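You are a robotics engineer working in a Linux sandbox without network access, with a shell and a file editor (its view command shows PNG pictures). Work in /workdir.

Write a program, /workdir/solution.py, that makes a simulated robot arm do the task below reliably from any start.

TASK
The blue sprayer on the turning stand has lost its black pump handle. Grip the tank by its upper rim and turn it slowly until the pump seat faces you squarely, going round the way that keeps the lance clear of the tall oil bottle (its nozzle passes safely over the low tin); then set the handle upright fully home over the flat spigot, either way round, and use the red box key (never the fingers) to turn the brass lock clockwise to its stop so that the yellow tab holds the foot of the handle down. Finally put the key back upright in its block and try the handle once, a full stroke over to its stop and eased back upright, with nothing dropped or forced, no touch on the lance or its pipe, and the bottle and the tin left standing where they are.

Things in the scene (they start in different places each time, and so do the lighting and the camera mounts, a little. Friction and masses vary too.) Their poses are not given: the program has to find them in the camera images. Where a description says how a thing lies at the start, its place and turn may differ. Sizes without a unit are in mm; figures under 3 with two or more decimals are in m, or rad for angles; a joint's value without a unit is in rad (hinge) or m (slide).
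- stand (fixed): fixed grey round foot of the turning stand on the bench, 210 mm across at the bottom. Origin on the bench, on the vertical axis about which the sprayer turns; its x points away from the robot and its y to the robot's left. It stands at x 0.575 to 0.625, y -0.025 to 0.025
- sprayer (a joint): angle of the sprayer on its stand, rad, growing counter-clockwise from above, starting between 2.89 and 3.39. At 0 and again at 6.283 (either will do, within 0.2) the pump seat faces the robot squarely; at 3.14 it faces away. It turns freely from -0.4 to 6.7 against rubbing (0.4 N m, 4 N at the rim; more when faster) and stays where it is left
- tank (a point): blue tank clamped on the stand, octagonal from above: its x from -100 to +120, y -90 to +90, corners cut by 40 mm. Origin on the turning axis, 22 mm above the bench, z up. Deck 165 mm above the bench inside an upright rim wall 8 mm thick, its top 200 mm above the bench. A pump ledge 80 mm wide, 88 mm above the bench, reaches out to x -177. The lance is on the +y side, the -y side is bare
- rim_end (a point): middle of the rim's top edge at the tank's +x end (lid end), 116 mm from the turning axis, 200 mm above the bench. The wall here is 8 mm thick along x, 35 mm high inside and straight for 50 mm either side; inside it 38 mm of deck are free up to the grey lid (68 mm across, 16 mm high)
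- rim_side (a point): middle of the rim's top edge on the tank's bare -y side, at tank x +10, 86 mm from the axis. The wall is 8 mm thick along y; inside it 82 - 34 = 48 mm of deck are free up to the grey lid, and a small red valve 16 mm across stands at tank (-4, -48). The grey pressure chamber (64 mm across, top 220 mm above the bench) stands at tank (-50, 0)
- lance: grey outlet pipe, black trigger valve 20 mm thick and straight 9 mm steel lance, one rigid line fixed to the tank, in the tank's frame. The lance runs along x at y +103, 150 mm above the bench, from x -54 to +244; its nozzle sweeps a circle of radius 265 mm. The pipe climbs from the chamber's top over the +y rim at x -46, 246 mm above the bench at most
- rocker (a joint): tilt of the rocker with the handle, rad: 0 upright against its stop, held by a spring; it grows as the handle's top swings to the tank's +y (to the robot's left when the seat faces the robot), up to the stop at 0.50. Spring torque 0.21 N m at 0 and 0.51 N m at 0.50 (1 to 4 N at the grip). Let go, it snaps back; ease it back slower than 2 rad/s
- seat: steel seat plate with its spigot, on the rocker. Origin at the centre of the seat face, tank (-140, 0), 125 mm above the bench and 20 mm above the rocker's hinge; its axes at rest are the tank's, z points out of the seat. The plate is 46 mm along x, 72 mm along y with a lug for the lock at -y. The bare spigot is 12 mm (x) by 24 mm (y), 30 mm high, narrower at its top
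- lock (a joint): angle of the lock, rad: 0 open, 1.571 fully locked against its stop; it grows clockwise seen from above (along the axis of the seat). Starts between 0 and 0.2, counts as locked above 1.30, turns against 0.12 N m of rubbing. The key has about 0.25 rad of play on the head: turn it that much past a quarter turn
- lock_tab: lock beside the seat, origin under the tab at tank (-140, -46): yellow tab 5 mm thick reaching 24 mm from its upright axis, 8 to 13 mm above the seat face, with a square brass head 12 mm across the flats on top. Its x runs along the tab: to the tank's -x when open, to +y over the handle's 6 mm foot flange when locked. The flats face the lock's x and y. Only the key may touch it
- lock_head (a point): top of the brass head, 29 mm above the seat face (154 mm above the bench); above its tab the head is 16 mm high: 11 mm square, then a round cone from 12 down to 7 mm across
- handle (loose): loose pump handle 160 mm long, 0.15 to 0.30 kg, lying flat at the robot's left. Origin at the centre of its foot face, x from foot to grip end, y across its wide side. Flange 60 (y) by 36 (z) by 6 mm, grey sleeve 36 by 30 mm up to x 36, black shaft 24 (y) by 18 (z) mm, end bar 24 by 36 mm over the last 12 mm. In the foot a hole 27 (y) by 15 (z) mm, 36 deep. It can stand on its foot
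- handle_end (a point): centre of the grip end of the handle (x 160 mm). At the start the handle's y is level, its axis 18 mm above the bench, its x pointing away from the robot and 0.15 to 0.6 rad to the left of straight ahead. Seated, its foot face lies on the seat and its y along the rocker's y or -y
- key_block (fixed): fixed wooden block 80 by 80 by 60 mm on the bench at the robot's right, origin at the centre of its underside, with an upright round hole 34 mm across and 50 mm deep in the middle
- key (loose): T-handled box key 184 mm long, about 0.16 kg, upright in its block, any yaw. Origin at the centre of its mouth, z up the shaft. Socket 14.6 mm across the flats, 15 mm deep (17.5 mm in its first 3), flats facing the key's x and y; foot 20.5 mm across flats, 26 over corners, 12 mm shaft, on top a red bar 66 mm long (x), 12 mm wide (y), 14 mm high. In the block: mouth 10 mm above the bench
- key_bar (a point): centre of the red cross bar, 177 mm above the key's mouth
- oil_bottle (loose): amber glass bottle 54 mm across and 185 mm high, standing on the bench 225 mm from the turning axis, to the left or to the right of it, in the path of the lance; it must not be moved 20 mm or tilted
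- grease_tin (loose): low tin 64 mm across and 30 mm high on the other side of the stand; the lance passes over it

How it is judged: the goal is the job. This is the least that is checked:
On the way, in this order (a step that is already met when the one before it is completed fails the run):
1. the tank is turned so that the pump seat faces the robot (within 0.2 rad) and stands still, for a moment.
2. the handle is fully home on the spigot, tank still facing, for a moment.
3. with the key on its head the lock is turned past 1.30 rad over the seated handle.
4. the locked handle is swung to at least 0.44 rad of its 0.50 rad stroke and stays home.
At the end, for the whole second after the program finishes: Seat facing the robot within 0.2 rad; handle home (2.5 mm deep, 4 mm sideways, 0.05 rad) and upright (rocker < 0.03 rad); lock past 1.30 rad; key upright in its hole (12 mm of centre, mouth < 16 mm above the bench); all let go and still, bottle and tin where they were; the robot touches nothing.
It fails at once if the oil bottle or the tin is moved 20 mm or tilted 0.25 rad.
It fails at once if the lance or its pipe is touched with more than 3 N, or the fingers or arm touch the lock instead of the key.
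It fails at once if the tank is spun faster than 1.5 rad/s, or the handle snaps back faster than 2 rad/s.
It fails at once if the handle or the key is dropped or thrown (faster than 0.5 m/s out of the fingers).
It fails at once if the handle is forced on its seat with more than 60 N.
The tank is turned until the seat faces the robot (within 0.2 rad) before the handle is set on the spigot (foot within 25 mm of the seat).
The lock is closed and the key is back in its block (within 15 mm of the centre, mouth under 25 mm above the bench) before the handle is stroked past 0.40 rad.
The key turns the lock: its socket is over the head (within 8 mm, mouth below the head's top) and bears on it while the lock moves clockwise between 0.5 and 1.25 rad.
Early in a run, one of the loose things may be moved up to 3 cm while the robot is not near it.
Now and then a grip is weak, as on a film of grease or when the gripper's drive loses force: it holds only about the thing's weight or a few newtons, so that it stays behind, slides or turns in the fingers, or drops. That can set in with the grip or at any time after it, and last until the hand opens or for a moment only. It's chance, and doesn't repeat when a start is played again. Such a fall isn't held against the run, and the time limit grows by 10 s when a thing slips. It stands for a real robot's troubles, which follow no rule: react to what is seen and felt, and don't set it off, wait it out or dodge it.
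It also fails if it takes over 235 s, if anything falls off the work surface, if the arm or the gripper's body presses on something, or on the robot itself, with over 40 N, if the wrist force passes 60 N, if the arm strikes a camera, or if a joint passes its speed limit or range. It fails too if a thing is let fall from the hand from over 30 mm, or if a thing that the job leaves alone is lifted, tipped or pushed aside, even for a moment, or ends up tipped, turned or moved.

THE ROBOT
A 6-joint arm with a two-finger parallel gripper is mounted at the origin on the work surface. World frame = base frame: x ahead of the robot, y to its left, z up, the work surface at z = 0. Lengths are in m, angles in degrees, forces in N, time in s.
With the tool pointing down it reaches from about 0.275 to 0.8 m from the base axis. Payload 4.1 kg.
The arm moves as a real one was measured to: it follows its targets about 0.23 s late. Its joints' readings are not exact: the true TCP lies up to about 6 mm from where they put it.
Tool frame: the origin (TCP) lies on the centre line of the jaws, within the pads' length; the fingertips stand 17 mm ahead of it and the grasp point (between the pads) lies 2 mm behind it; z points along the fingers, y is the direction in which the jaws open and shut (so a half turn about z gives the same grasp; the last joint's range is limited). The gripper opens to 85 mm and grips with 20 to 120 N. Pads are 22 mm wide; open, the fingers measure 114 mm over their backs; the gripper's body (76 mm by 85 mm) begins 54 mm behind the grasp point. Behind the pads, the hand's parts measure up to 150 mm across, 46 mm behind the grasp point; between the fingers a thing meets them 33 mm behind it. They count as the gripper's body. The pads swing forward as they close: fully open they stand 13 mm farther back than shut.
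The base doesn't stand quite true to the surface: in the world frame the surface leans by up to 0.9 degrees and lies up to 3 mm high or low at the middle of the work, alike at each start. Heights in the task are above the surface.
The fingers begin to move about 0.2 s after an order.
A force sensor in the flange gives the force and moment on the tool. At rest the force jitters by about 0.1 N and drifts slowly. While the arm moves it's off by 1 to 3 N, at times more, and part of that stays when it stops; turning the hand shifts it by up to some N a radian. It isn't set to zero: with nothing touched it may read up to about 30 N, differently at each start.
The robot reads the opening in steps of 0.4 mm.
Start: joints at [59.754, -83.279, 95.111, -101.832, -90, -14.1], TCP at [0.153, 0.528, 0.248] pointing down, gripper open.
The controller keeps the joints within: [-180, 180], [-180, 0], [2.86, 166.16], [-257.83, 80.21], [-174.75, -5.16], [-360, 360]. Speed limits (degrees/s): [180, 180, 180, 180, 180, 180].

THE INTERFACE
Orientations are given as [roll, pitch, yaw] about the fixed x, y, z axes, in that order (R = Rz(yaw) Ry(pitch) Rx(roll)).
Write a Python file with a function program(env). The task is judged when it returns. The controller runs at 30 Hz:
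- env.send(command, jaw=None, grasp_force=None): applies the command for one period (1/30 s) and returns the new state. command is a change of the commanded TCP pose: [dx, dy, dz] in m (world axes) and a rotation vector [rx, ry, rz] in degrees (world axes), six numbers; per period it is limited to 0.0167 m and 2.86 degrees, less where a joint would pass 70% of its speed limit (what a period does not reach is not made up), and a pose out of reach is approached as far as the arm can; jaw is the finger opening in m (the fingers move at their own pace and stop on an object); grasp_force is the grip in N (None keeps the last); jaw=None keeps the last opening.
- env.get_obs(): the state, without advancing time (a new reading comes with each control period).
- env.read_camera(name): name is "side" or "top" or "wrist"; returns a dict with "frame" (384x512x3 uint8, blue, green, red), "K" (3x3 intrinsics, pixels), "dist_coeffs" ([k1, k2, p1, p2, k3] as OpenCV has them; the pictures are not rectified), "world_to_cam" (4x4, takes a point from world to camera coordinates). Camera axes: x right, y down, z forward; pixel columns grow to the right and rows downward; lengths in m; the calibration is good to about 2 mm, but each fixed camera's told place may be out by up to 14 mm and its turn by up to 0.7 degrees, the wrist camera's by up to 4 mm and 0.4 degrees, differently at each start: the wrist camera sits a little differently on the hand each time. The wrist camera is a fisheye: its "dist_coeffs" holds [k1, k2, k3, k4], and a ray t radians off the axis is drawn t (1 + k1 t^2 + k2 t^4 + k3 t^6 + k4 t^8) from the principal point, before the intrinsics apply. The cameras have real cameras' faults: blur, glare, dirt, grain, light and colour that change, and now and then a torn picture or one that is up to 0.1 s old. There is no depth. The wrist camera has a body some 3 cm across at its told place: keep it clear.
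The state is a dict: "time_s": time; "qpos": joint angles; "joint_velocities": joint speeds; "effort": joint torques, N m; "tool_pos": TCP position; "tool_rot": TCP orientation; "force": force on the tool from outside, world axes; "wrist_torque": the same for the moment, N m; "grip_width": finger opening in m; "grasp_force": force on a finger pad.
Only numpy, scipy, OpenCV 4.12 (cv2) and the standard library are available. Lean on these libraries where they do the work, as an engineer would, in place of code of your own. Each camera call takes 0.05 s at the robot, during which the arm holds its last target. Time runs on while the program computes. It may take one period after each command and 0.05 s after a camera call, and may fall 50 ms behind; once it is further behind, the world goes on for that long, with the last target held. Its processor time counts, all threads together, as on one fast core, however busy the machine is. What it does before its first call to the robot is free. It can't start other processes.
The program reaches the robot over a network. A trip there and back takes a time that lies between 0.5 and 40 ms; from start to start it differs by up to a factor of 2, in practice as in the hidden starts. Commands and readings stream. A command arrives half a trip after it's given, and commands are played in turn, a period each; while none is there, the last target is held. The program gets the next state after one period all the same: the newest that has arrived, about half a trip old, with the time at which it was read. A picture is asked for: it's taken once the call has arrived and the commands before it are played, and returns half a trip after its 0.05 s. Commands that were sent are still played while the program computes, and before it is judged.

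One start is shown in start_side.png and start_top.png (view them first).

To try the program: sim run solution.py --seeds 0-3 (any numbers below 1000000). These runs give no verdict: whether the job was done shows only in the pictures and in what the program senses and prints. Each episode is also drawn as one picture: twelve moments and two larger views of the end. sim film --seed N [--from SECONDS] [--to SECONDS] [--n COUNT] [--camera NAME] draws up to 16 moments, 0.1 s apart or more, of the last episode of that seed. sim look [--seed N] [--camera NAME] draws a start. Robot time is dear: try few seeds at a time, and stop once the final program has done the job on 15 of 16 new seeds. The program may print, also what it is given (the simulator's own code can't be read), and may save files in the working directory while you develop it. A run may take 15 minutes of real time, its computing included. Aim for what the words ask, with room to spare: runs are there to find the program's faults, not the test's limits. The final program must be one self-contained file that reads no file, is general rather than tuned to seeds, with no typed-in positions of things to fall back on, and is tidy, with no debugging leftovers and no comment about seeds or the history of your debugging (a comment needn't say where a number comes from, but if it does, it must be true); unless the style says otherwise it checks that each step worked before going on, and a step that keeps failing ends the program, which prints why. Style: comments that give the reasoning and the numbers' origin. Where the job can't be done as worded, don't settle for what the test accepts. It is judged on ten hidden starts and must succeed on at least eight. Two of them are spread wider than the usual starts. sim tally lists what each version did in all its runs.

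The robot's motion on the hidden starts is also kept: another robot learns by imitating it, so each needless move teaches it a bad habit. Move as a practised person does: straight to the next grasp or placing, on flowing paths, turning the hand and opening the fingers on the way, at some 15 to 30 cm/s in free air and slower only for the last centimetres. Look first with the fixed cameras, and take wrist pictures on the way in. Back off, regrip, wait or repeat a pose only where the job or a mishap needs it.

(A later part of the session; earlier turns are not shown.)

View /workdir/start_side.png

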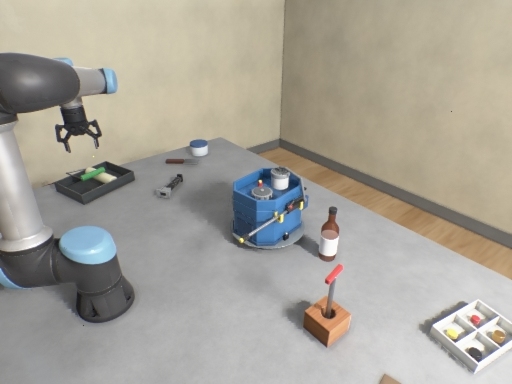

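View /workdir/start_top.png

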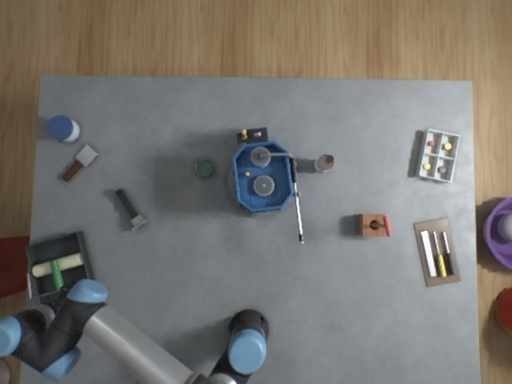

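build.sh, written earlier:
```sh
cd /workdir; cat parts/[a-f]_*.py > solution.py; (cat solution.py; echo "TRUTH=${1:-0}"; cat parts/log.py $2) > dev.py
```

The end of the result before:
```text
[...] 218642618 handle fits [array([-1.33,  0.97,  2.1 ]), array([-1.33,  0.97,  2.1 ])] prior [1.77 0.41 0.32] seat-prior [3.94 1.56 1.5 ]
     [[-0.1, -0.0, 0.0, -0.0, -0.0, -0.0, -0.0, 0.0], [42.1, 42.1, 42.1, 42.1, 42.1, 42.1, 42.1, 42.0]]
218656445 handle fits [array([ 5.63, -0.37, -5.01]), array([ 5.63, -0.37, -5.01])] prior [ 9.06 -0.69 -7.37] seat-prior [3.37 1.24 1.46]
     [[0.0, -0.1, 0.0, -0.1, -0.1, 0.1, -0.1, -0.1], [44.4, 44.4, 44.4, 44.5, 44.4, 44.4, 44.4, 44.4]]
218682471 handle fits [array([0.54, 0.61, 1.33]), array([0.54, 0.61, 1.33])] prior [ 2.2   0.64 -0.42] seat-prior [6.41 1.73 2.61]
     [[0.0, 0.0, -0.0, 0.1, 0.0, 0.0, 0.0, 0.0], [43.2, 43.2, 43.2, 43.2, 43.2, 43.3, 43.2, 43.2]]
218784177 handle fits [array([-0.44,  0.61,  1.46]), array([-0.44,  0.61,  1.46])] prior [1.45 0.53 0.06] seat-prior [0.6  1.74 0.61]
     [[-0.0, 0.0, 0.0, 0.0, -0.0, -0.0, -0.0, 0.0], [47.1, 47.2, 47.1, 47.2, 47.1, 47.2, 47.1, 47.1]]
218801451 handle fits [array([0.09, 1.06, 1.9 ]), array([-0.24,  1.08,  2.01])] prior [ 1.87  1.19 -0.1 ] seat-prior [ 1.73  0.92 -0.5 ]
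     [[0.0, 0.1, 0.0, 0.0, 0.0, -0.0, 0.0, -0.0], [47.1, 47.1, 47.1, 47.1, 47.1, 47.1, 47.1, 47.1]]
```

```bash
cd /workdir && cat build.sh && wc -l parts/* && cat parts/a_base.py parts/b_view.py parts/c_fit.py
```

```bash
cd /workdir && cat parts/d_models.py parts/e_arm.py
```

```bash
cd /workdir && head -c 29000 parts/f_job.py
```

```bash
cd /workdir && tail -c +29001 parts/f_job.py; cat parts/log.py; cat /tmp/ed.py /tmp/dev.py
```

```text
cd /workdir; cat parts/[a-f]_*.py > solution.py; (cat solution.py; echo "TRUTH=${1:-0}"; cat parts/log.py $2) > dev.py
   48 parts/a_base.py
  146 parts/b_view.py
  189 parts/c_fit.py
   67 parts/d_models.py
  235 parts/e_arm.py
  750 parts/f_job.py
   57 parts/log.py
 1492 total
import itertools
from collections import namedtuple

import cv2
import numpy as np
from scipy.signal import fftconvolve
from scipy.spatial.transform import Rotation

cv2.setNumThreads(1)
DT = 1 / 30
inv, norm = np.linalg.inv, np.linalg.norm


class Failure(Exception):
    """A step that cannot be completed; the text says why."""


class Slipped(Failure):
    """The thing being carried has left the fingers."""


# ---------------------------------------------------------------- geometry
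def frame(pos=(0, 0, 0), yaw=0.0, pitch=0.0, roll=0.0):
    """4x4 pose with R = Rz(yaw) Ry(pitch) Rx(roll)."""
    T = np.eye(4)
    T[:3, :3] = Rotation.from_euler("xyz", [roll, pitch, yaw]).as_matrix()
    T[:3, 3] = pos
    return T


def twist(v, pivot=(0, 0, 0)):
    """4x4 motion: a turn by the rotation vector v[3:] about a pivot, then a shift by v[:3]."""
    T = np.eye(4)
    T[:3, :3] = cv2.Rodrigues(np.asarray(v[3:], float))[0]
    T[:3, 3] = np.add(v[:3], pivot) - T[:3, :3] @ pivot
    return T


def apply(T, points):
    return np.asarray(points, float) @ T[:3, :3].T + T[:3, 3]


def wrap(angle, period=2 * np.pi):
    return (angle + period / 2) % period - period / 2


def heading(T):
    return np.arctan2(T[1, 0], T[0, 0])


# ---------------------------------------------------------------- pictures
class View:
    """One picture with its camera model."""

    def __init__(self, shot, fisheye=False):
        self.image = shot["frame"]
        self.K = np.asarray(shot["K"], float)
        self.k = np.asarray(shot["dist_coeffs"], float)
        self.T = np.asarray(shot["world_to_cam"], float)
        self.fisheye = fisheye
        self.hand_shapes = []  # (shape, pose) of the gripper, in a wrist picture
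        # Smoothing by about a pixel removes grain and the camera's sharpening halo.
        self.smooth = cv2.GaussianBlur(self.image.astype(np.float32), (0, 0), 0.7)

    @property
    def eye(self):
        return -self.T[:3, :3].T @ self.T[:3, 3]

    def project(self, points):
        """World points (any shape x 3) to pixels. Written out because OpenCV's projectPoints
        also builds a Jacobian, which is too slow for whole grids of points."""
        c, k = apply(self.T, points), self.k
        x, y, z = c[..., 0], c[..., 1], c[..., 2]
        if self.fisheye:
            r = np.hypot(x, y) + 1e-12
            t = np.arctan2(r, z)
            s = t * t
            g = t * (1 + s * (k[0] + s * (k[1] + s * (k[2] + s * k[3])))) / r
            u, v = x * g, y * g
        else:
            x, y = x / z, y / z
            s = x * x + y * y
            g = 1 + s * (k[0] + s * (k[1] + s * k[4]))
            u = x * g + 2 * k[2] * x * y + k[3] * (s + 2 * x * x)
            v = y * g + k[2] * (s + 2 * y * y) + 2 * k[3] * x * y
        return np.stack([self.K[0, 0] * u + self.K[0, 2], self.K[1, 1] * v + self.K[1, 2]], -1)

    def sample(self, pixels):
        """Colours at a 2-D array of pixel positions."""
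        return cv2.remap(self.smooth, pixels.astype(np.float32), None, cv2.INTER_LINEAR,
                         borderMode=cv2.BORDER_REPLICATE)


class Plan:
    """A picture redrawn to scale on the level plane at height z (columns = x, rows = y)."""

    def __init__(self, view, xs, ys, z, step):
        self.step = step
        self.x, self.y = np.meshgrid(np.arange(*xs, step), np.arange(*ys, step))
        self.view, self.points = view, np.dstack([self.x, self.y, np.full_like(self.x, z)])
        colour = view.sample(view.project(self.points))
        # Log ratios to the median, which is the grey bench, cancel exposure and colour cast.
        self.log = np.log(colour + 8)
        self.log -= np.median(self.log[::3, ::3].reshape(-1, 3), axis=0)
        b, g, r = cv2.split(self.log)
        self.blue, self.green, self.red = b - r, g - (b + r) / 2, r - g
        self.grey = (b + g + r) / 3

    @classmethod
    def around(cls, view, centre, half, z, step):
        return cls(view, (centre[0] - half, centre[0] + half), (centre[1] - half, centre[1] + half), z, step)

    def distance(self, point):
        return np.hypot(self.x - point[0], self.y - point[1])

    def stencil(self, outline, yaw, margin):
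        """The outline turned by yaw, in sixteenths of a cell, and an empty kernel to draw it on."""
        cells = apply(frame(yaw=yaw), np.c_[outline, np.zeros(len(outline))])[:, :2] / self.step
        half = int(np.abs(cells).max() + margin / self.step + 2)
        return np.round((cells + half) * 16).astype(np.int32), np.zeros((2 * half + 1,) * 2, np.uint8)

    def peak(self, scores, yaws, where):
        """Best (x, y, yaw, score) of a stack of score maps."""
        scores = np.array(scores)
        if where is not None:
            scores = np.where(where, scores, -np.inf)
        a, row, col = np.unravel_index(np.argmax(scores), scores.shape)
        return self.x[row, col], self.y[row, col], yaws[a], scores[a, row, col]

    def blob(self, feature, outline, yaws=(0.0,), margin=0.012, where=None, hollow=False):
        """Where the feature is highest inside the outline compared with a margin around it.
        Of a hollow outline only the same margin inside counts."""
        scores = []
        for yaw in yaws:
            corners, kernel = self.stencil(outline, yaw, margin)
            inside = cv2.fillPoly(kernel.copy(), [corners], 255, cv2.LINE_AA, 4) / 255
            width = max(2, round(2 * margin / self.step))
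            band = cv2.polylines(kernel, [corners], True, 255, width, cv2.LINE_AA, 4) / 255
            inside, ring = inside * band if hollow else inside, band * (1 - inside)
            scores.append(correlate(feature, inside / inside.sum() - ring / ring.sum()))
        return self.peak(scores, yaws, where)

    def contour(self, outline, yaws, where):
        """Where brightness edges best follow a right-angled outline, whichever side is darker."""
        gx = cv2.Sobel(self.grey, cv2.CV_32F, 1, 0, scale=1 / 8)
        gy = cv2.Sobel(self.grey, cv2.CV_32F, 0, 1, scale=1 / 8)
        unlike_bench = np.clip(np.abs(self.log).max(2) - 0.35, 0, 0.4)  # beyond what a shadow does
        clutter = np.sqrt(np.hypot(gx, gy)) + unlike_bench
        for shape, pose in self.view.hand_shapes:
            hidden = shape.hides(pose, self.view.eye, self.points.reshape(-1, 3)).reshape(gx.shape)
            gx[hidden] = gy[hidden] = clutter[hidden] = 0
        sides = np.abs(np.roll(outline, -1, 0) - outline)
        scores, penalties = [], []
        for yaw in yaws:
            c, s = np.cos(yaw), np.sin(yaw)
            # Positive on edges along the outline's x, negative on those along its y. The root
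            # keeps one strong edge from outvoting a complete outline of weak ones.
            along = np.abs(c * gy - s * gx) - np.abs(c * gx + s * gy)
            along = np.sign(along) * np.sqrt(np.abs(along))
            corners, empty = self.stencil(outline, yaw, 0.045)
            kernel = np.zeros(empty.shape)
            for a, b, side in zip(corners, np.roll(corners, -1, 0), sides):
                line = cv2.line(empty.copy(), a, b, 255, 1, cv2.LINE_AA, 4)
                kernel += line * (1.0 if side[0] > side[1] else -1.0)
            # Clutter is full of straight lines too, so the 1.5 to 4.5 cm around it must be bare bench.
            inner, outer = (cv2.polylines(cv2.fillPoly(empty.copy(), [corners], 1, shift=4), [corners], True, 1,
                                          round(2 * gap / self.step), shift=4) for gap in (0.015, 0.045))
            ring = outer - inner
            scores.append(correlate(along, kernel / np.abs(kernel).sum()))
            penalties.append(correlate(clutter, ring / ring.sum()))
        *rough, _, score = self.peak(np.subtract(scores, penalties), yaws, where)
        # A neighbour's clutter pushes that peak aside; the edges alone then place it.
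        return *self.peak(scores, yaws, where & (self.distance(rough) < 0.05))[:3], score


def correlate(image, kernel):
    return fftconvolve(image.astype(np.float32), kernel[::-1, ::-1].astype(np.float32), "same")


def rectangle(x0, x1, y0, y1):
    return np.array([(x0, y0), (x1, y0), (x1, y1), (x0, y1)], float)


def circle(radius, x=0.0, y=0.0, n=16):
    a = np.arange(n) * 2 * np.pi / n
    return np.c_[x + radius * np.cos(a), y + radius * np.sin(a)]


def octagon(inset=0.0):
    """The tank from above, in mm: x -100..120, y +-90, corners cut by 40."""
    x0, x1, y = -100 + inset, 120 - inset, 90 - inset
    c = 40 - inset * (2 - np.sqrt(2))
    return np.array([(x1, c - y), (x1, y - c), (x1 - c, y), (x0 + c, y),
                     (x0, y - c), (x0, c - y), (x0 + c, -y), (x1 - c, -y)])


# ---------------------------------------------------------------- fitting shapes to pictures
class Solid:
    """Convex outline (mm, counter-clockwise) drawn out from lo to hi along one axis.

    edges says which of its edges are looked for in pictures: "l" those at lo, "h" those at hi,
    "s" the sides, "r" the sides of a round body (only where they are its silhouette).
    """

    def __init__(self, outline, lo, hi, edges="lhs", axis=2, pose=None):
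        n = len(outline)
        low, high = (np.roll(np.c_[outline, np.full(n, z)], axis + 1, 1) / 1e3 for z in (lo, hi))
        up = np.roll([0.0, 0.0, 1.0], axis + 1)
        if pose is not None:
            low, high, up = apply(pose, low), apply(pose, high), pose[:3, :3] @ up
        out = np.cross(np.roll(low, -1, 0) - low, up)
        out /= norm(out, axis=1, keepdims=True)
        self.normals = np.vstack([out, up, -up])
        self.offsets = np.r_[np.sum(out * low, 1), up @ high[0], -up @ low[0]]
        self.edges = []  # start, end, the two faces' normals, silhouette only
        for i in range(n):
            j = (i + 1) % n
            if "l" in edges:
                self.edges.append((low[i], low[j], out[i], -up, False))
            if "h" in edges:
                self.edges.append((high[i], high[j], out[i], up, False))
            if "s" in edges or "r" in edges:
                self.edges.append((low[i], high[i], out[i - 1], out[i], "r" in edges))

    def hides(self, eye, points):
        """Which points have this solid between them and the eye (clipping rays by its faces)."""
        start = self.normals @ eye - self.offsets + 1e-4
        rate = (points - eye) @ self.normals.T
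        t = -start / np.where(np.abs(rate) < 1e-12, 1e-12, rate)
        enter = np.where(rate < 0, t, 0).max(1)
        leave = np.where(rate >= 0, t, 1).min(1)
        return enter < np.minimum(leave, 1)


def box(x0, x1, y0, y1, z0, z1, edges="lhs", pose=None):
    return Solid(rectangle(x0, x1, y0, y1), z0, z1, edges, pose=pose)


class Shape:
    """Solids fixed to one another, with sample points every `spacing` m along their edges."""

    def __init__(self, solids, spacing=0.003):
        self.solids = solids
        rows = []
        for a, b, n1, n2, rounded in itertools.chain(*(s.edges for s in solids)):
            length = norm(b - a)
            n = max(1, round(length / spacing))
            rows += [(*(a + (b - a) * (i + 0.5) / n), *((b - a) / length), *n1, *n2, rounded)
                     for i in range(n)]
        rows = np.array(rows, float).reshape(-1, 13)
        self.points, self.tangents, self.n1, self.n2 = np.split(rows[:, :12], 4, 1)
        self.rounded = rows[:, 12] > 0

    def hides(self, pose, eye, points):
        back = inv(pose)
        eye, points = apply(back, eye), apply(back, points)
        return np.any([s.hides(eye, points) for s in self.solids], 0)

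    def visible(self, pose, view, others):
        """Indices of the edge points in sight, and whether each lies on a silhouette."""
        sight = apply(inv(pose), view.eye) - self.points
        front1, front2 = np.sum(sight * self.n1, 1) > 0, np.sum(sight * self.n2, 1) > 0
        outline = front1 != front2
        index = np.flatnonzero(np.where(self.rounded, outline, front1 | front2))
        for shape, at in [(self, pose), *others]:
            index = index[~shape.hides(at, view.eye, apply(pose, self.points[index]))]
        return index, outline[index]


class Edges:
    """Edge strength across each visible edge point of a shape in one picture."""
    STEP = 0.5  # pixels between samples

    def __init__(self, view, shape, pose, others, reach, pivot=(0, 0, 0)):
        index, outline = shape.visible(pose, view, others)
        points = shape.points[index]
        pixels = view.project(apply(pose, points))
        along = view.project(apply(pose, points + 1e-3 * shape.tangents[index])) - pixels
        keep = np.all((pixels > 4) & (pixels < np.array(view.image.shape[1::-1]) - 5), 1)
        keep &= norm(along, axis=1) > 0.1  # an edge seen end-on has no direction
        if keep.sum() < 8:
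            raise Failure("the thing looked for is out of sight")
        points, self.pixels, along = points[keep], pixels[keep], along[keep]
        # Edges between two lit faces can vanish in flat light, so they count for less.
        self.weight = np.where(outline[keep], 1.0, 0.5)
        along /= norm(along, axis=1, keepdims=True)
        self.across = along[:, ::-1] * [1, -1]
        # Pixels each point moves across its edge per unit shift and turn of the shape.
        moves = [np.tile(e, (len(points), 1)) for e in np.eye(3)]
        moves += [np.cross(e, points - pivot) for e in np.eye(3)]
        moved = view.project(apply(pose, points + 1e-4 * np.array(moves))) - self.pixels
        self.jacobian = np.sum(moved * self.across, 2).T / 1e-4
        self.offsets = np.arange(-reach, reach + 0.01, self.STEP)
        line = self.pixels[:, None] + self.across[:, None] * np.r_[
            -reach - self.STEP, self.offsets, reach + self.STEP][:, None]
        colour = sum(view.sample(line + s * along[:, None]) for s in (-1, 0, 1)) / 3
        # Relative to the brightness nearby, so that dim and bright scenes score alike.
        self.strength = norm(colour[:, 2:] - colour[:, :-2], axis=2) / (colour.mean((1, 2))[:, None] + 20)

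    def support(self, changes):
        """Mean edge evidence for each of many small pose changes."""
        at = (self.jacobian @ changes.T - self.offsets[0]) / self.STEP
        evidence = np.sqrt(np.minimum(self.strength, 0.5)).astype(np.float32)
        rows = np.broadcast_to(np.arange(len(at), dtype=np.float32)[:, None], at.shape)
        found = cv2.remap(evidence, at.astype(np.float32), np.ascontiguousarray(rows), cv2.INTER_LINEAR)
        return self.weight @ found / self.weight.sum()

    def nearest(self, expected, spread):
        """Sub-pixel offset of the strong edge next to the expected offset, and its weight."""
        s = self.strength
        left, mid, right = s[:, :-2], s[:, 1:-1], s[:, 2:]
        near = np.exp(-0.5 * ((self.offsets[1:-1] - expected[:, None]) / spread) ** 2)
        merit = mid * near * ((mid >= left) & (mid > right))
        at = np.arange(len(s)), merit.argmax(1)
        a, b, c = left[at], mid[at], right[at]
        offset = self.offsets[1:-1][at[1]] + self.STEP * np.clip(0.5 * (a - c) / (a - 2 * b + c - 1e-9), -1, 1)
        return offset, np.minimum(merit[at] / 0.15, 1) * near[at]


# A fitted pose, the share of its edge points that found an edge, and their mean evidence.
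Fit = namedtuple("Fit", "pose found evidence")


def likeliest(view, shape, poses, others=()):
    """Of many similar poses, the one whose edges have the most contrast across them. This is coarse
    (2 pixels either side) but, unlike fit(), holds however far apart the poses are."""
    index = shape.visible(poses[len(poses) // 2], view, [*others, *view.hand_shapes])[0][::3]
    if not len(index):
        raise Failure("the thing looked for is out of sight")
    poses, points = np.array(poses), shape.points[index]
    here, ahead = (view.project(p @ poses[:, :3, :3].transpose(0, 2, 1) + poses[:, None, :3, 3])
                   for p in (points, points + 1e-3 * shape.tangents[index]))
    across = (ahead - here)[..., ::-1] * [1, -1]
    across *= 2 / (norm(across, axis=2, keepdims=True) + 1e-9)
    a, b = view.sample(here + across), view.sample(here - across)
    contrast = norm(a - b, axis=2) / ((a + b).mean(2) / 2 + 20)
    return poses[np.sqrt(np.minimum(contrast, 0.7)).mean(1).argmax()]


def fit(view, shape, pose, sigma, search, others=(), pivot=(0, 0, 0)):
    """Move a shape until its edges lie on those in the picture.

    sigma: how well the pose is known already (shift and turn along the shape's own axes).
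    search: half-widths of the ranges to scan in the same six directions.
    others: (shape, pose) pairs that may hide parts of it, besides the hand.
    pivot: the point of the shape that the turns are about.
    """
    def measure(change, reach):
        return Edges(view, shape, pose @ twist(change, pivot), [*others, *view.hand_shapes], reach, pivot)

    def scan(centre, ranges):
        """A grid of changes about the centre, best first, at about a pixel's pitch."""
        spans, pitch = ranges * gain, 0.7
        while np.prod(2 * np.ceil(spans / pitch) + 1) > 5000:
            pitch *= 1.1
        axes = [np.linspace(-r, r, 2 * int(np.ceil(s / pitch)) + 1) for r, s in zip(ranges, spans)]
        grid = np.stack(np.meshgrid(*axes), -1).reshape(-1, 6)
        edges = measure(centre, int(norm(spans)) + 4)
        return edges, grid[np.argsort(-edges.support(grid))]

    def refine(edges, centre, change, spreads):
        """Reweighted least squares. Neighbouring points share their errors, so all together count
        as 100 measurements good to a pixel, however many there are."""
        for spread in spreads:
            offset, weight = edges.nearest(edges.jacobian @ change, spread)
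            weighted = edges.jacobian.T * weight * edges.weight * 100 / edges.weight.sum()
            change = np.linalg.solve(prior + weighted @ edges.jacobian, weighted @ offset - prior @ centre)
        return change, np.average(weight > 0.2, weights=edges.weight)

    prior = np.diag(1 / np.square(sigma))
    gain = np.percentile(np.abs(measure(np.zeros(6), 1).jacobian), 80, axis=0) + 1e-9  # pixels per unit
    best = scan(np.zeros(6), np.asarray(search, float))[1][0]
    # Bevels, highlights and shadows draw lines beside the true edges. So the best few distinct
    # poses nearby are each refined, and the one with the most evidence wins.
    edges, grid = scan(best, np.minimum(search, 4 / gain))
    rivals = []
    while len(grid) and len(rivals) < 5:
        rivals.append(refine(edges, best, grid[0], (1.5, 1.2, 1.0))[0])
        grid = grid[norm((grid - grid[0]) * gain, axis=1) > 1.8]
    best = best + rivals[np.argmax(edges.support(np.array(rivals)))]
    edges = measure(best, 4)
    change, found = refine(edges, best, np.zeros(6), (1.2, 1.0, 1.0, 1.0))
    return Fit(pose @ twist(best + change, pivot), found, edges.support(change[None])[0])
```

```text


# ---------------------------------------------------------------- the things (sizes from the task)
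def hand_shape(opening):
    """Rough hull of the gripper in the tool frame: what it hides from the wrist camera."""
    w = 500 * opening
    tip = 18 - 13 * (opening / 0.085) ** 3  # the pads swing back 13 mm, mostly when nearly open
    solids = [box(-38, 38, -45, 45, -110, -88, ""), box(-21, 21, -45, 45, -88, -66, "")]
    for side in (1, -1):
        solids += [box(-12, 12, *sorted((side * w, side * (w + 15))), tip - 40, tip, ""),
                   box(-21, 21, *sorted((side * (w - 3), side * 75)), -70, tip - 35, "")]
    return Shape(solids)


# The fully open pads as they look to the wrist camera, sized on pictures of them.
PADS = Shape([box(-10.2, 10.2, 42.65, 50.15, -24, 3, "hs"),
              box(-10.2, 10.2, -50.15, -42.65, -24, 3, "hs")], 0.0015)
# The tank's frame is taken down to the bench. The second solid is the rim's inner edge.
TANK = Shape([Solid(octagon(), 30, 200, "h"), Solid(octagon(8), 199.9, 200, "h"),
              Solid(circle(33, -50), 165, 220, "")], 0.005)


def handle_solids(pose=None):
    return [box(0, 6, -30, 30, -18, 18, pose=pose), box(6, 36, -18, 18, -15, 15, pose=pose),
            box(36, 148, -12, 12, -9, 9, pose=pose), box(148, 160, -12, 12, -18, 18, pose=pose)]


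UPRIGHT = frame(pitch=-np.pi / 2)  # the seated handle in the seat's frame
HANDLE = Shape(handle_solids())
# In the seat's frame: plate, lug, ledge, tank and lock head. The lug, the plate's thickness, the
# spigot's narrow top and the tab's width are not given in the task; they were sized on pictures.
MOUNT = [box(-23, 23, -36, 36, -6, 0), box(-18, 18, -71, -36, -6, 0),
         box(-37, 40, -39, 39, -60, -37, "h"), Solid(octagon() + (140, 0), -95, 75, "h"),
         box(-6, 6, -52, -40, 13, 24, "s")]
SPIGOT = [box(-6, 6, -12, 12, 0, 22, "hs"), box(-4, 4, -10, 10, 22, 30, "")]
TAB = box(-24, 0, -6.5, 6.5, 8, 13, "lh", pose=frame((0, -0.046, 0), -0.1))  # open: 0 to 0.2 rad
SEAT = Shape([*MOUNT, *SPIGOT, TAB], 0.002)
SEATED = Shape([*MOUNT, *handle_solids(UPRIGHT)])
UNLOCKED = Shape([*MOUNT, TAB], 0.002)
KEY = Shape([box(-32.5, 32.5, -5.5, 5.5, 170.5, 183.5), Solid(circle(6), 18, 170, "r"),
             box(-10.25, 10.25, -10.25, 10.25, 0, 18)], 0.002)
BLOCK = Shape([box(-40, 40, -40, 40, 0, 60, "hs"), Solid(circle(17), 59.9, 60, "h")], 0.004)


SEAT_ON_TANK = frame((-0.140, 0, 0.125))
RIM_RADIUS, RIM_HEIGHT = 0.116, 0.200
LOCK_Y = -0.046  # the lock's axis in the seat's frame
KEY_BAR = np.array([0, 0, 0.177])


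def mirrored(half):
    """Outline in m about the handle's middle, from its one side in mm."""
    half = np.subtract(half, (80, 0))
    return np.r_[half, half[::-1] * (1, -1)] / 1e3


# The ways a loose thing can lie on the bench. Its "lying frame" has its origin at the foot, x
# along the thing and y level; `rest` is that frame seen from the bench under the foot, and `body`
# the thing's own frame in it. `width` is what the jaws close on, `alongs` where, and `lift` how
# far above the axis the TCP keeps the pads' lower corners (20 mm below it) off the bench.
Lie = namedtuple("Lie", "shape outline rest body width alongs lift")
HANDLE_FLAT = Lie(HANDLE, mirrored([(0, 30), (6, 30), (6, 18), (36, 18), (36, 12), (160, 12)]),
                  frame((0, 0, 0.018)), np.eye(4), 0.024, (0.09, 0.1, 0.075), 0.008)
HANDLE_ON_EDGE = Lie(HANDLE, mirrored([(0, 18), (6, 18), (6, 15), (36, 15), (36, 9), (148, 9), (148, 18), (160, 18)]),
                     frame((0, 0, 0.030), pitch=np.arctan2(18, 154)), frame(roll=-np.pi / 2), 0.018, (0.1,), 0.008)
KEY_FLAT = Lie(KEY, None, frame((0, 0, 0.010), pitch=0.024), frame(yaw=np.pi / 2, roll=np.pi / 2),
               0.012, (0.115, 0.095), 0.021)


# ---------------------------------------------------------------- the arm
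# A hand pose is [x, y, z, yaw, pitch, roll], with no pitch and roll when the fingers point down.
# Yaw is not wrapped, so that a path knows which way round the last joint goes.
FAST, NEAR = 0.28, 0.07  # m/s in free air and over the last centimetres
TURN_RATE = 1.1  # rad/s of the hand; the controller allows 1.5
JOINT_RATE = 1.6  # rad/s of any joint; the controller allows 2.2
LEAD = 0.1  # s: the arm's 0.23 s lag is about half a delay and half a smoothing, which this undoes
# m/s of giving way per N. Gripping the rim the arm proved to be 17 N/mm stiff; this gain then
# removes a force in 0.3 s, which is twice the remaining delay and so does not ring.
GIVE = 2e-4


def tool(pose):
    return frame(pose[:3], pose[3], pose[4], pose[5] + np.pi)


def shifted(pose, dx=0.0, dy=0.0, dz=0.0):
    return np.add(pose, [dx, dy, dz, 0, 0, 0])


def joints(pose):
    """Joint angles for a hand pose, and the shoulder-to-wrist span (0.817 m at full stretch).

    The link lengths are a UR5e's; with a 156 mm tool they reproduce the robot's readings.
    """
    T = tool(pose)
    z = T[:3, 2]
    wrist = T[:3, 3] - 0.2564 * z
    q1 = np.arctan2(wrist[1], wrist[0]) - np.arcsin(min(0.134 / norm(wrist[:2]), 1))
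    ahead, left = np.array([np.cos(q1), np.sin(q1), 0]), np.array([-np.sin(q1), np.cos(q1), 0])
    link = np.cross(z, left)
    link /= norm(link)
    out, up = (wrist - 0.1 * link) @ ahead, wrist[2] - 0.1 * link[2] - 0.163
    span = np.hypot(out, up)
    q3 = np.arccos(np.clip((span ** 2 - 0.425 ** 2 - 0.392 ** 2) / (2 * 0.425 * 0.392), -1, 1))
    q2 = -np.arctan2(up, out) - np.arctan2(0.392 * np.sin(q3), 0.425 + 0.392 * np.cos(q3))
    q4 = -np.pi / 2 - q2 - q3 - np.arctan2(link[2], link @ ahead)
    q6 = np.arctan2(T[:3, 1] @ link, T[:3, 0] @ link)
    q6 = q1 - pose[3] + wrap(-q6 - q1 + pose[3])
    return np.array([q1, q2, q3, q4, -np.arccos(z @ left), q6]), span


class Arm:
    """Smooth paths, a zeroed force reading, the fingers and the calibrated wrist camera."""

    def __init__(self, env):
        self.env = env
        self.obs = env.get_obs()
        self.pose = self.pose_of(self.hand, np.radians(self.obs["qpos"][0] - self.obs["qpos"][5]))
        self.sent = tool(self.pose)
        self.jaw = self.squeeze = None
        self.holding = None  # width of the thing being carried
        self.loads = [np.r_[self.obs["force"], self.obs["wrist_torque"]]]
        self.zero = self.loads[0]
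        self.mount = self.mount_fix = None

    @property
    def hand(self):
        roll, pitch, yaw = np.radians(self.obs["tool_rot"])
        return frame(self.obs["tool_pos"], yaw, pitch, roll)

    @property
    def width(self):
        return self.obs["grip_width"]

    def pose_of(self, T, near=None):
        """Hand pose for a tool frame, by the shortest turn that the last joint's range allows."""
        near = self.pose[3] if near is None else near
        roll, pitch, yaw = Rotation.from_matrix(T[:3, :3]).as_euler("xyz")
        pose = np.array([*T[:3, 3], near + wrap(yaw - near), pitch, wrap(roll - np.pi)])
        q6 = joints(pose)[0][5]
        if abs(q6) > 2 * np.pi - 0.1:
            pose[3] += 2 * np.pi * np.sign(q6)
        return pose

    def step(self, pose):
        """One control period towards a pose."""
        led = pose + LEAD * (pose - self.pose) / DT
        target = tool(led)
        shift = target[:3, 3] - self.sent[:3, 3]
        turn = cv2.Rodrigues(target[:3, :3] @ self.sent[:3, :3].T)[0].ravel()
        # Stay inside the controller's limits, which would silently drop the excess.
        shift *= min(1, 0.016 / (norm(shift) + 1e-12))
        turn *= min(1, 0.048 / (norm(turn) + 1e-12))
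        self.obs = self.env.send([*shift, *np.degrees(turn)], jaw=self.jaw, grasp_force=self.squeeze)
        self.sent = twist([*shift, *turn], self.sent[:3, 3]) @ self.sent
        self.pose = np.array(pose, float)
        self.loads = self.loads[-5:] + [np.r_[self.obs["force"], self.obs["wrist_torque"]]]
        if self.holding and self.width < self.holding - 0.004:
            self.holding, self.pose = None, led  # coast to a stop
            raise Slipped("it slipped out of the fingers")

    def wait(self, seconds):
        for _ in range(round(seconds / DT)):
            self.step(self.pose)

    def settle(self):
        """Let the arm catch up with its target."""
        for _ in range(15):
            self.step(self.pose)
            if np.abs(self.obs["joint_velocities"]).max() < 0.6:
                break

    def tare(self):
        """The sensor's offset shifts as the hand turns, so it is zeroed before every contact."""
        self.zero = np.mean(self.loads[-4:], 0)

    @property
    def force(self):
        return np.mean(self.loads[-2:], 0)[:3] - self.zero[:3]

    @property
    def moment(self):
        return np.mean(self.loads[-2:], 0)[3:] - self.zero[3:]

    def give(self, gain=1.0, noise=1.0):
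        """This period's shift along the felt force, less what may be the sensor's own error."""
        f = self.force
        return np.clip(gain * GIVE * (f - np.clip(f, -noise, noise)), -0.01, 0.01) * DT

    def glide(self, *legs, blend=0.6, guard=None):
        """Flow through (pose, speed) legs: constant speed on each, smoothed over `blend` seconds,
        which rounds the corners and eases the start and the stop. A guard force stops it early."""
        knots, times = [self.pose], [0.0]
        for pose, speed in legs:
            way = pose - knots[-1]
            q = np.array([joints(knots[-1] + u * way)[0] for u in np.linspace(0, 1, 5)])
            times.append(times[-1] + max(norm(way[:3]) / speed, norm(way[3:]) / TURN_RATE,
                                         4 * np.abs(np.diff(q, axis=0)).max() / JOINT_RATE, 1e-3))
            knots.append(np.asarray(pose, float))
        window = np.hanning(round(blend / DT) + 1)[1:-1]
        clock = np.arange(2 - len(window), times[-1] / DT + len(window)) * DT
        path = np.transpose([np.convolve(np.interp(clock, times, column), window / window.sum(), "valid")
                             for column in np.transpose(knots)])
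        if guard:
            self.tare()
        for pose in path:
            self.step(pose)
            if guard and norm(self.force) > guard:
                self.recoil()
                raise Failure("the hand met something on its way")

    def travel(self, goal, height):
        """Up to a safe height, across while turning the hand, and down on to the goal."""
        if norm(goal[:2] - self.pose[:2]) < 0.05 and norm(goal[3:] - self.pose[3:]) < 0.5:
            return self.glide((goal, FAST))
        up = shifted(self.pose, dz=max(height - self.pose[2], 0))
        over = goal + (up - goal) * [0.12, 0.12, 0, 0.25, 0.25, 0.25]
        over[2] = max(goal[2], height - 0.02)
        self.glide((up, FAST), (over, FAST), (goal, FAST))

    def recoil(self, back=0.002):
        """Take back the lead that the target has over the arm, and a little more."""
        here = self.obs["tool_pos"] + back * self.force / (norm(self.force) + 1e-9)
        self.pose = np.r_[here, self.pose[3:]]
        self.step(self.pose)

    def lower(self, top, depths, speeds):
        """Go straight down, giving way sideways, at a speed that follows a table of depths below
        `top`. Returns whether something pushed back (5 N) before the last depth was reached."""
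        speed = 0.0
        while top - self.pose[2] < depths[-1]:
            speed = min(speed + 0.25 * DT, np.interp(top - self.pose[2], depths, speeds))
            self.step(shifted(self.pose, *self.give(2)[:2], -speed * DT))
            if self.force[2] > 5:
                self.recoil(0)
                return True
            if norm(self.force) > 25:
                self.recoil(0.001)
                raise Failure("it jammed on the way down")
        return False

    def slide(self, goal):
        """Feel sideways to (x, y). Returns the direction of a wall's push if one stops it."""
        way = goal - self.pose[:2]
        ahead, periods = way / (norm(way) + 1e-9), int(norm(way) / 0.009 / DT) + 1
        for period in range(periods + 4):  # the last four let the arm arrive
            self.step(shifted(self.pose, *way / periods * (period < periods)))
            push = self.force[:2]
            if push @ ahead < -2:
                self.recoil(0.0004)
                return push / norm(push)
        return None

    def grip(self, squeeze, width):
        """Close on a thing of this width, centring on it if it does not come to the fingers."""
        self.jaw, self.squeeze = 0.0, squeeze
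        self.wait(0.2)  # the fingers start this late, and meanwhile the arm comes to rest
        self.tare()
        widths = []
        for _ in range(45):
            across = tool(self.pose)[:3, 1]
            self.step(shifted(self.pose, *across * (across @ self.give())))
            widths.append(self.width)
            if len(widths) > 4 and widths[-4] - widths[-1] < 0.0005 and widths[-1] < width + 0.006:
                break
        if abs(self.width - width) > 0.004:
            raise Failure(f"the fingers closed to {1e3 * self.width:.0f} mm, not {1e3 * width:.0f} mm")

    @property
    def weak(self):
        """Whether the gripper's drive has lost its force."""
        return self.obs["grasp_force"] < 0.4 * self.squeeze

    def release(self, opening):
        self.holding, self.jaw = None, opening
        for _ in range(30):
            self.step(self.pose)
            if self.width > opening - 0.006:
                break

    def calibrate_camera(self):
        """Find how far the wrist camera sits from its told place by where the open pads appear."""
        hand = self.hand
        for _ in range(3):
            view = View(self.env.read_camera("wrist"), fisheye=True)
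            seen = fit(view, PADS, hand, [0.004] * 3 + [1e-5] * 3, [0.005] * 3 + [0] * 3)
            if seen.found > 0.5:
                self.mount = view.T @ hand
                self.mount_fix = view.T @ seen.pose @ inv(self.mount)
                return
        raise Failure("the wrist camera does not show the fingers")

    def look(self):
        """A wrist picture once the arm is still, so that a picture 0.1 s old is as good as any."""
        self.settle()
        if norm(self.obs["tool_pos"] - self.sent[:3, 3]) > 0.004:  # the controller cut a move short
            self.sent = self.hand
        view = View(self.env.read_camera("wrist"), fisheye=True)
        view.hand = inv(view.T) @ self.mount
        view.T = self.mount_fix @ view.T
        view.hand_shapes = [(hand_shape(self.width), view.hand)]
        return view
```

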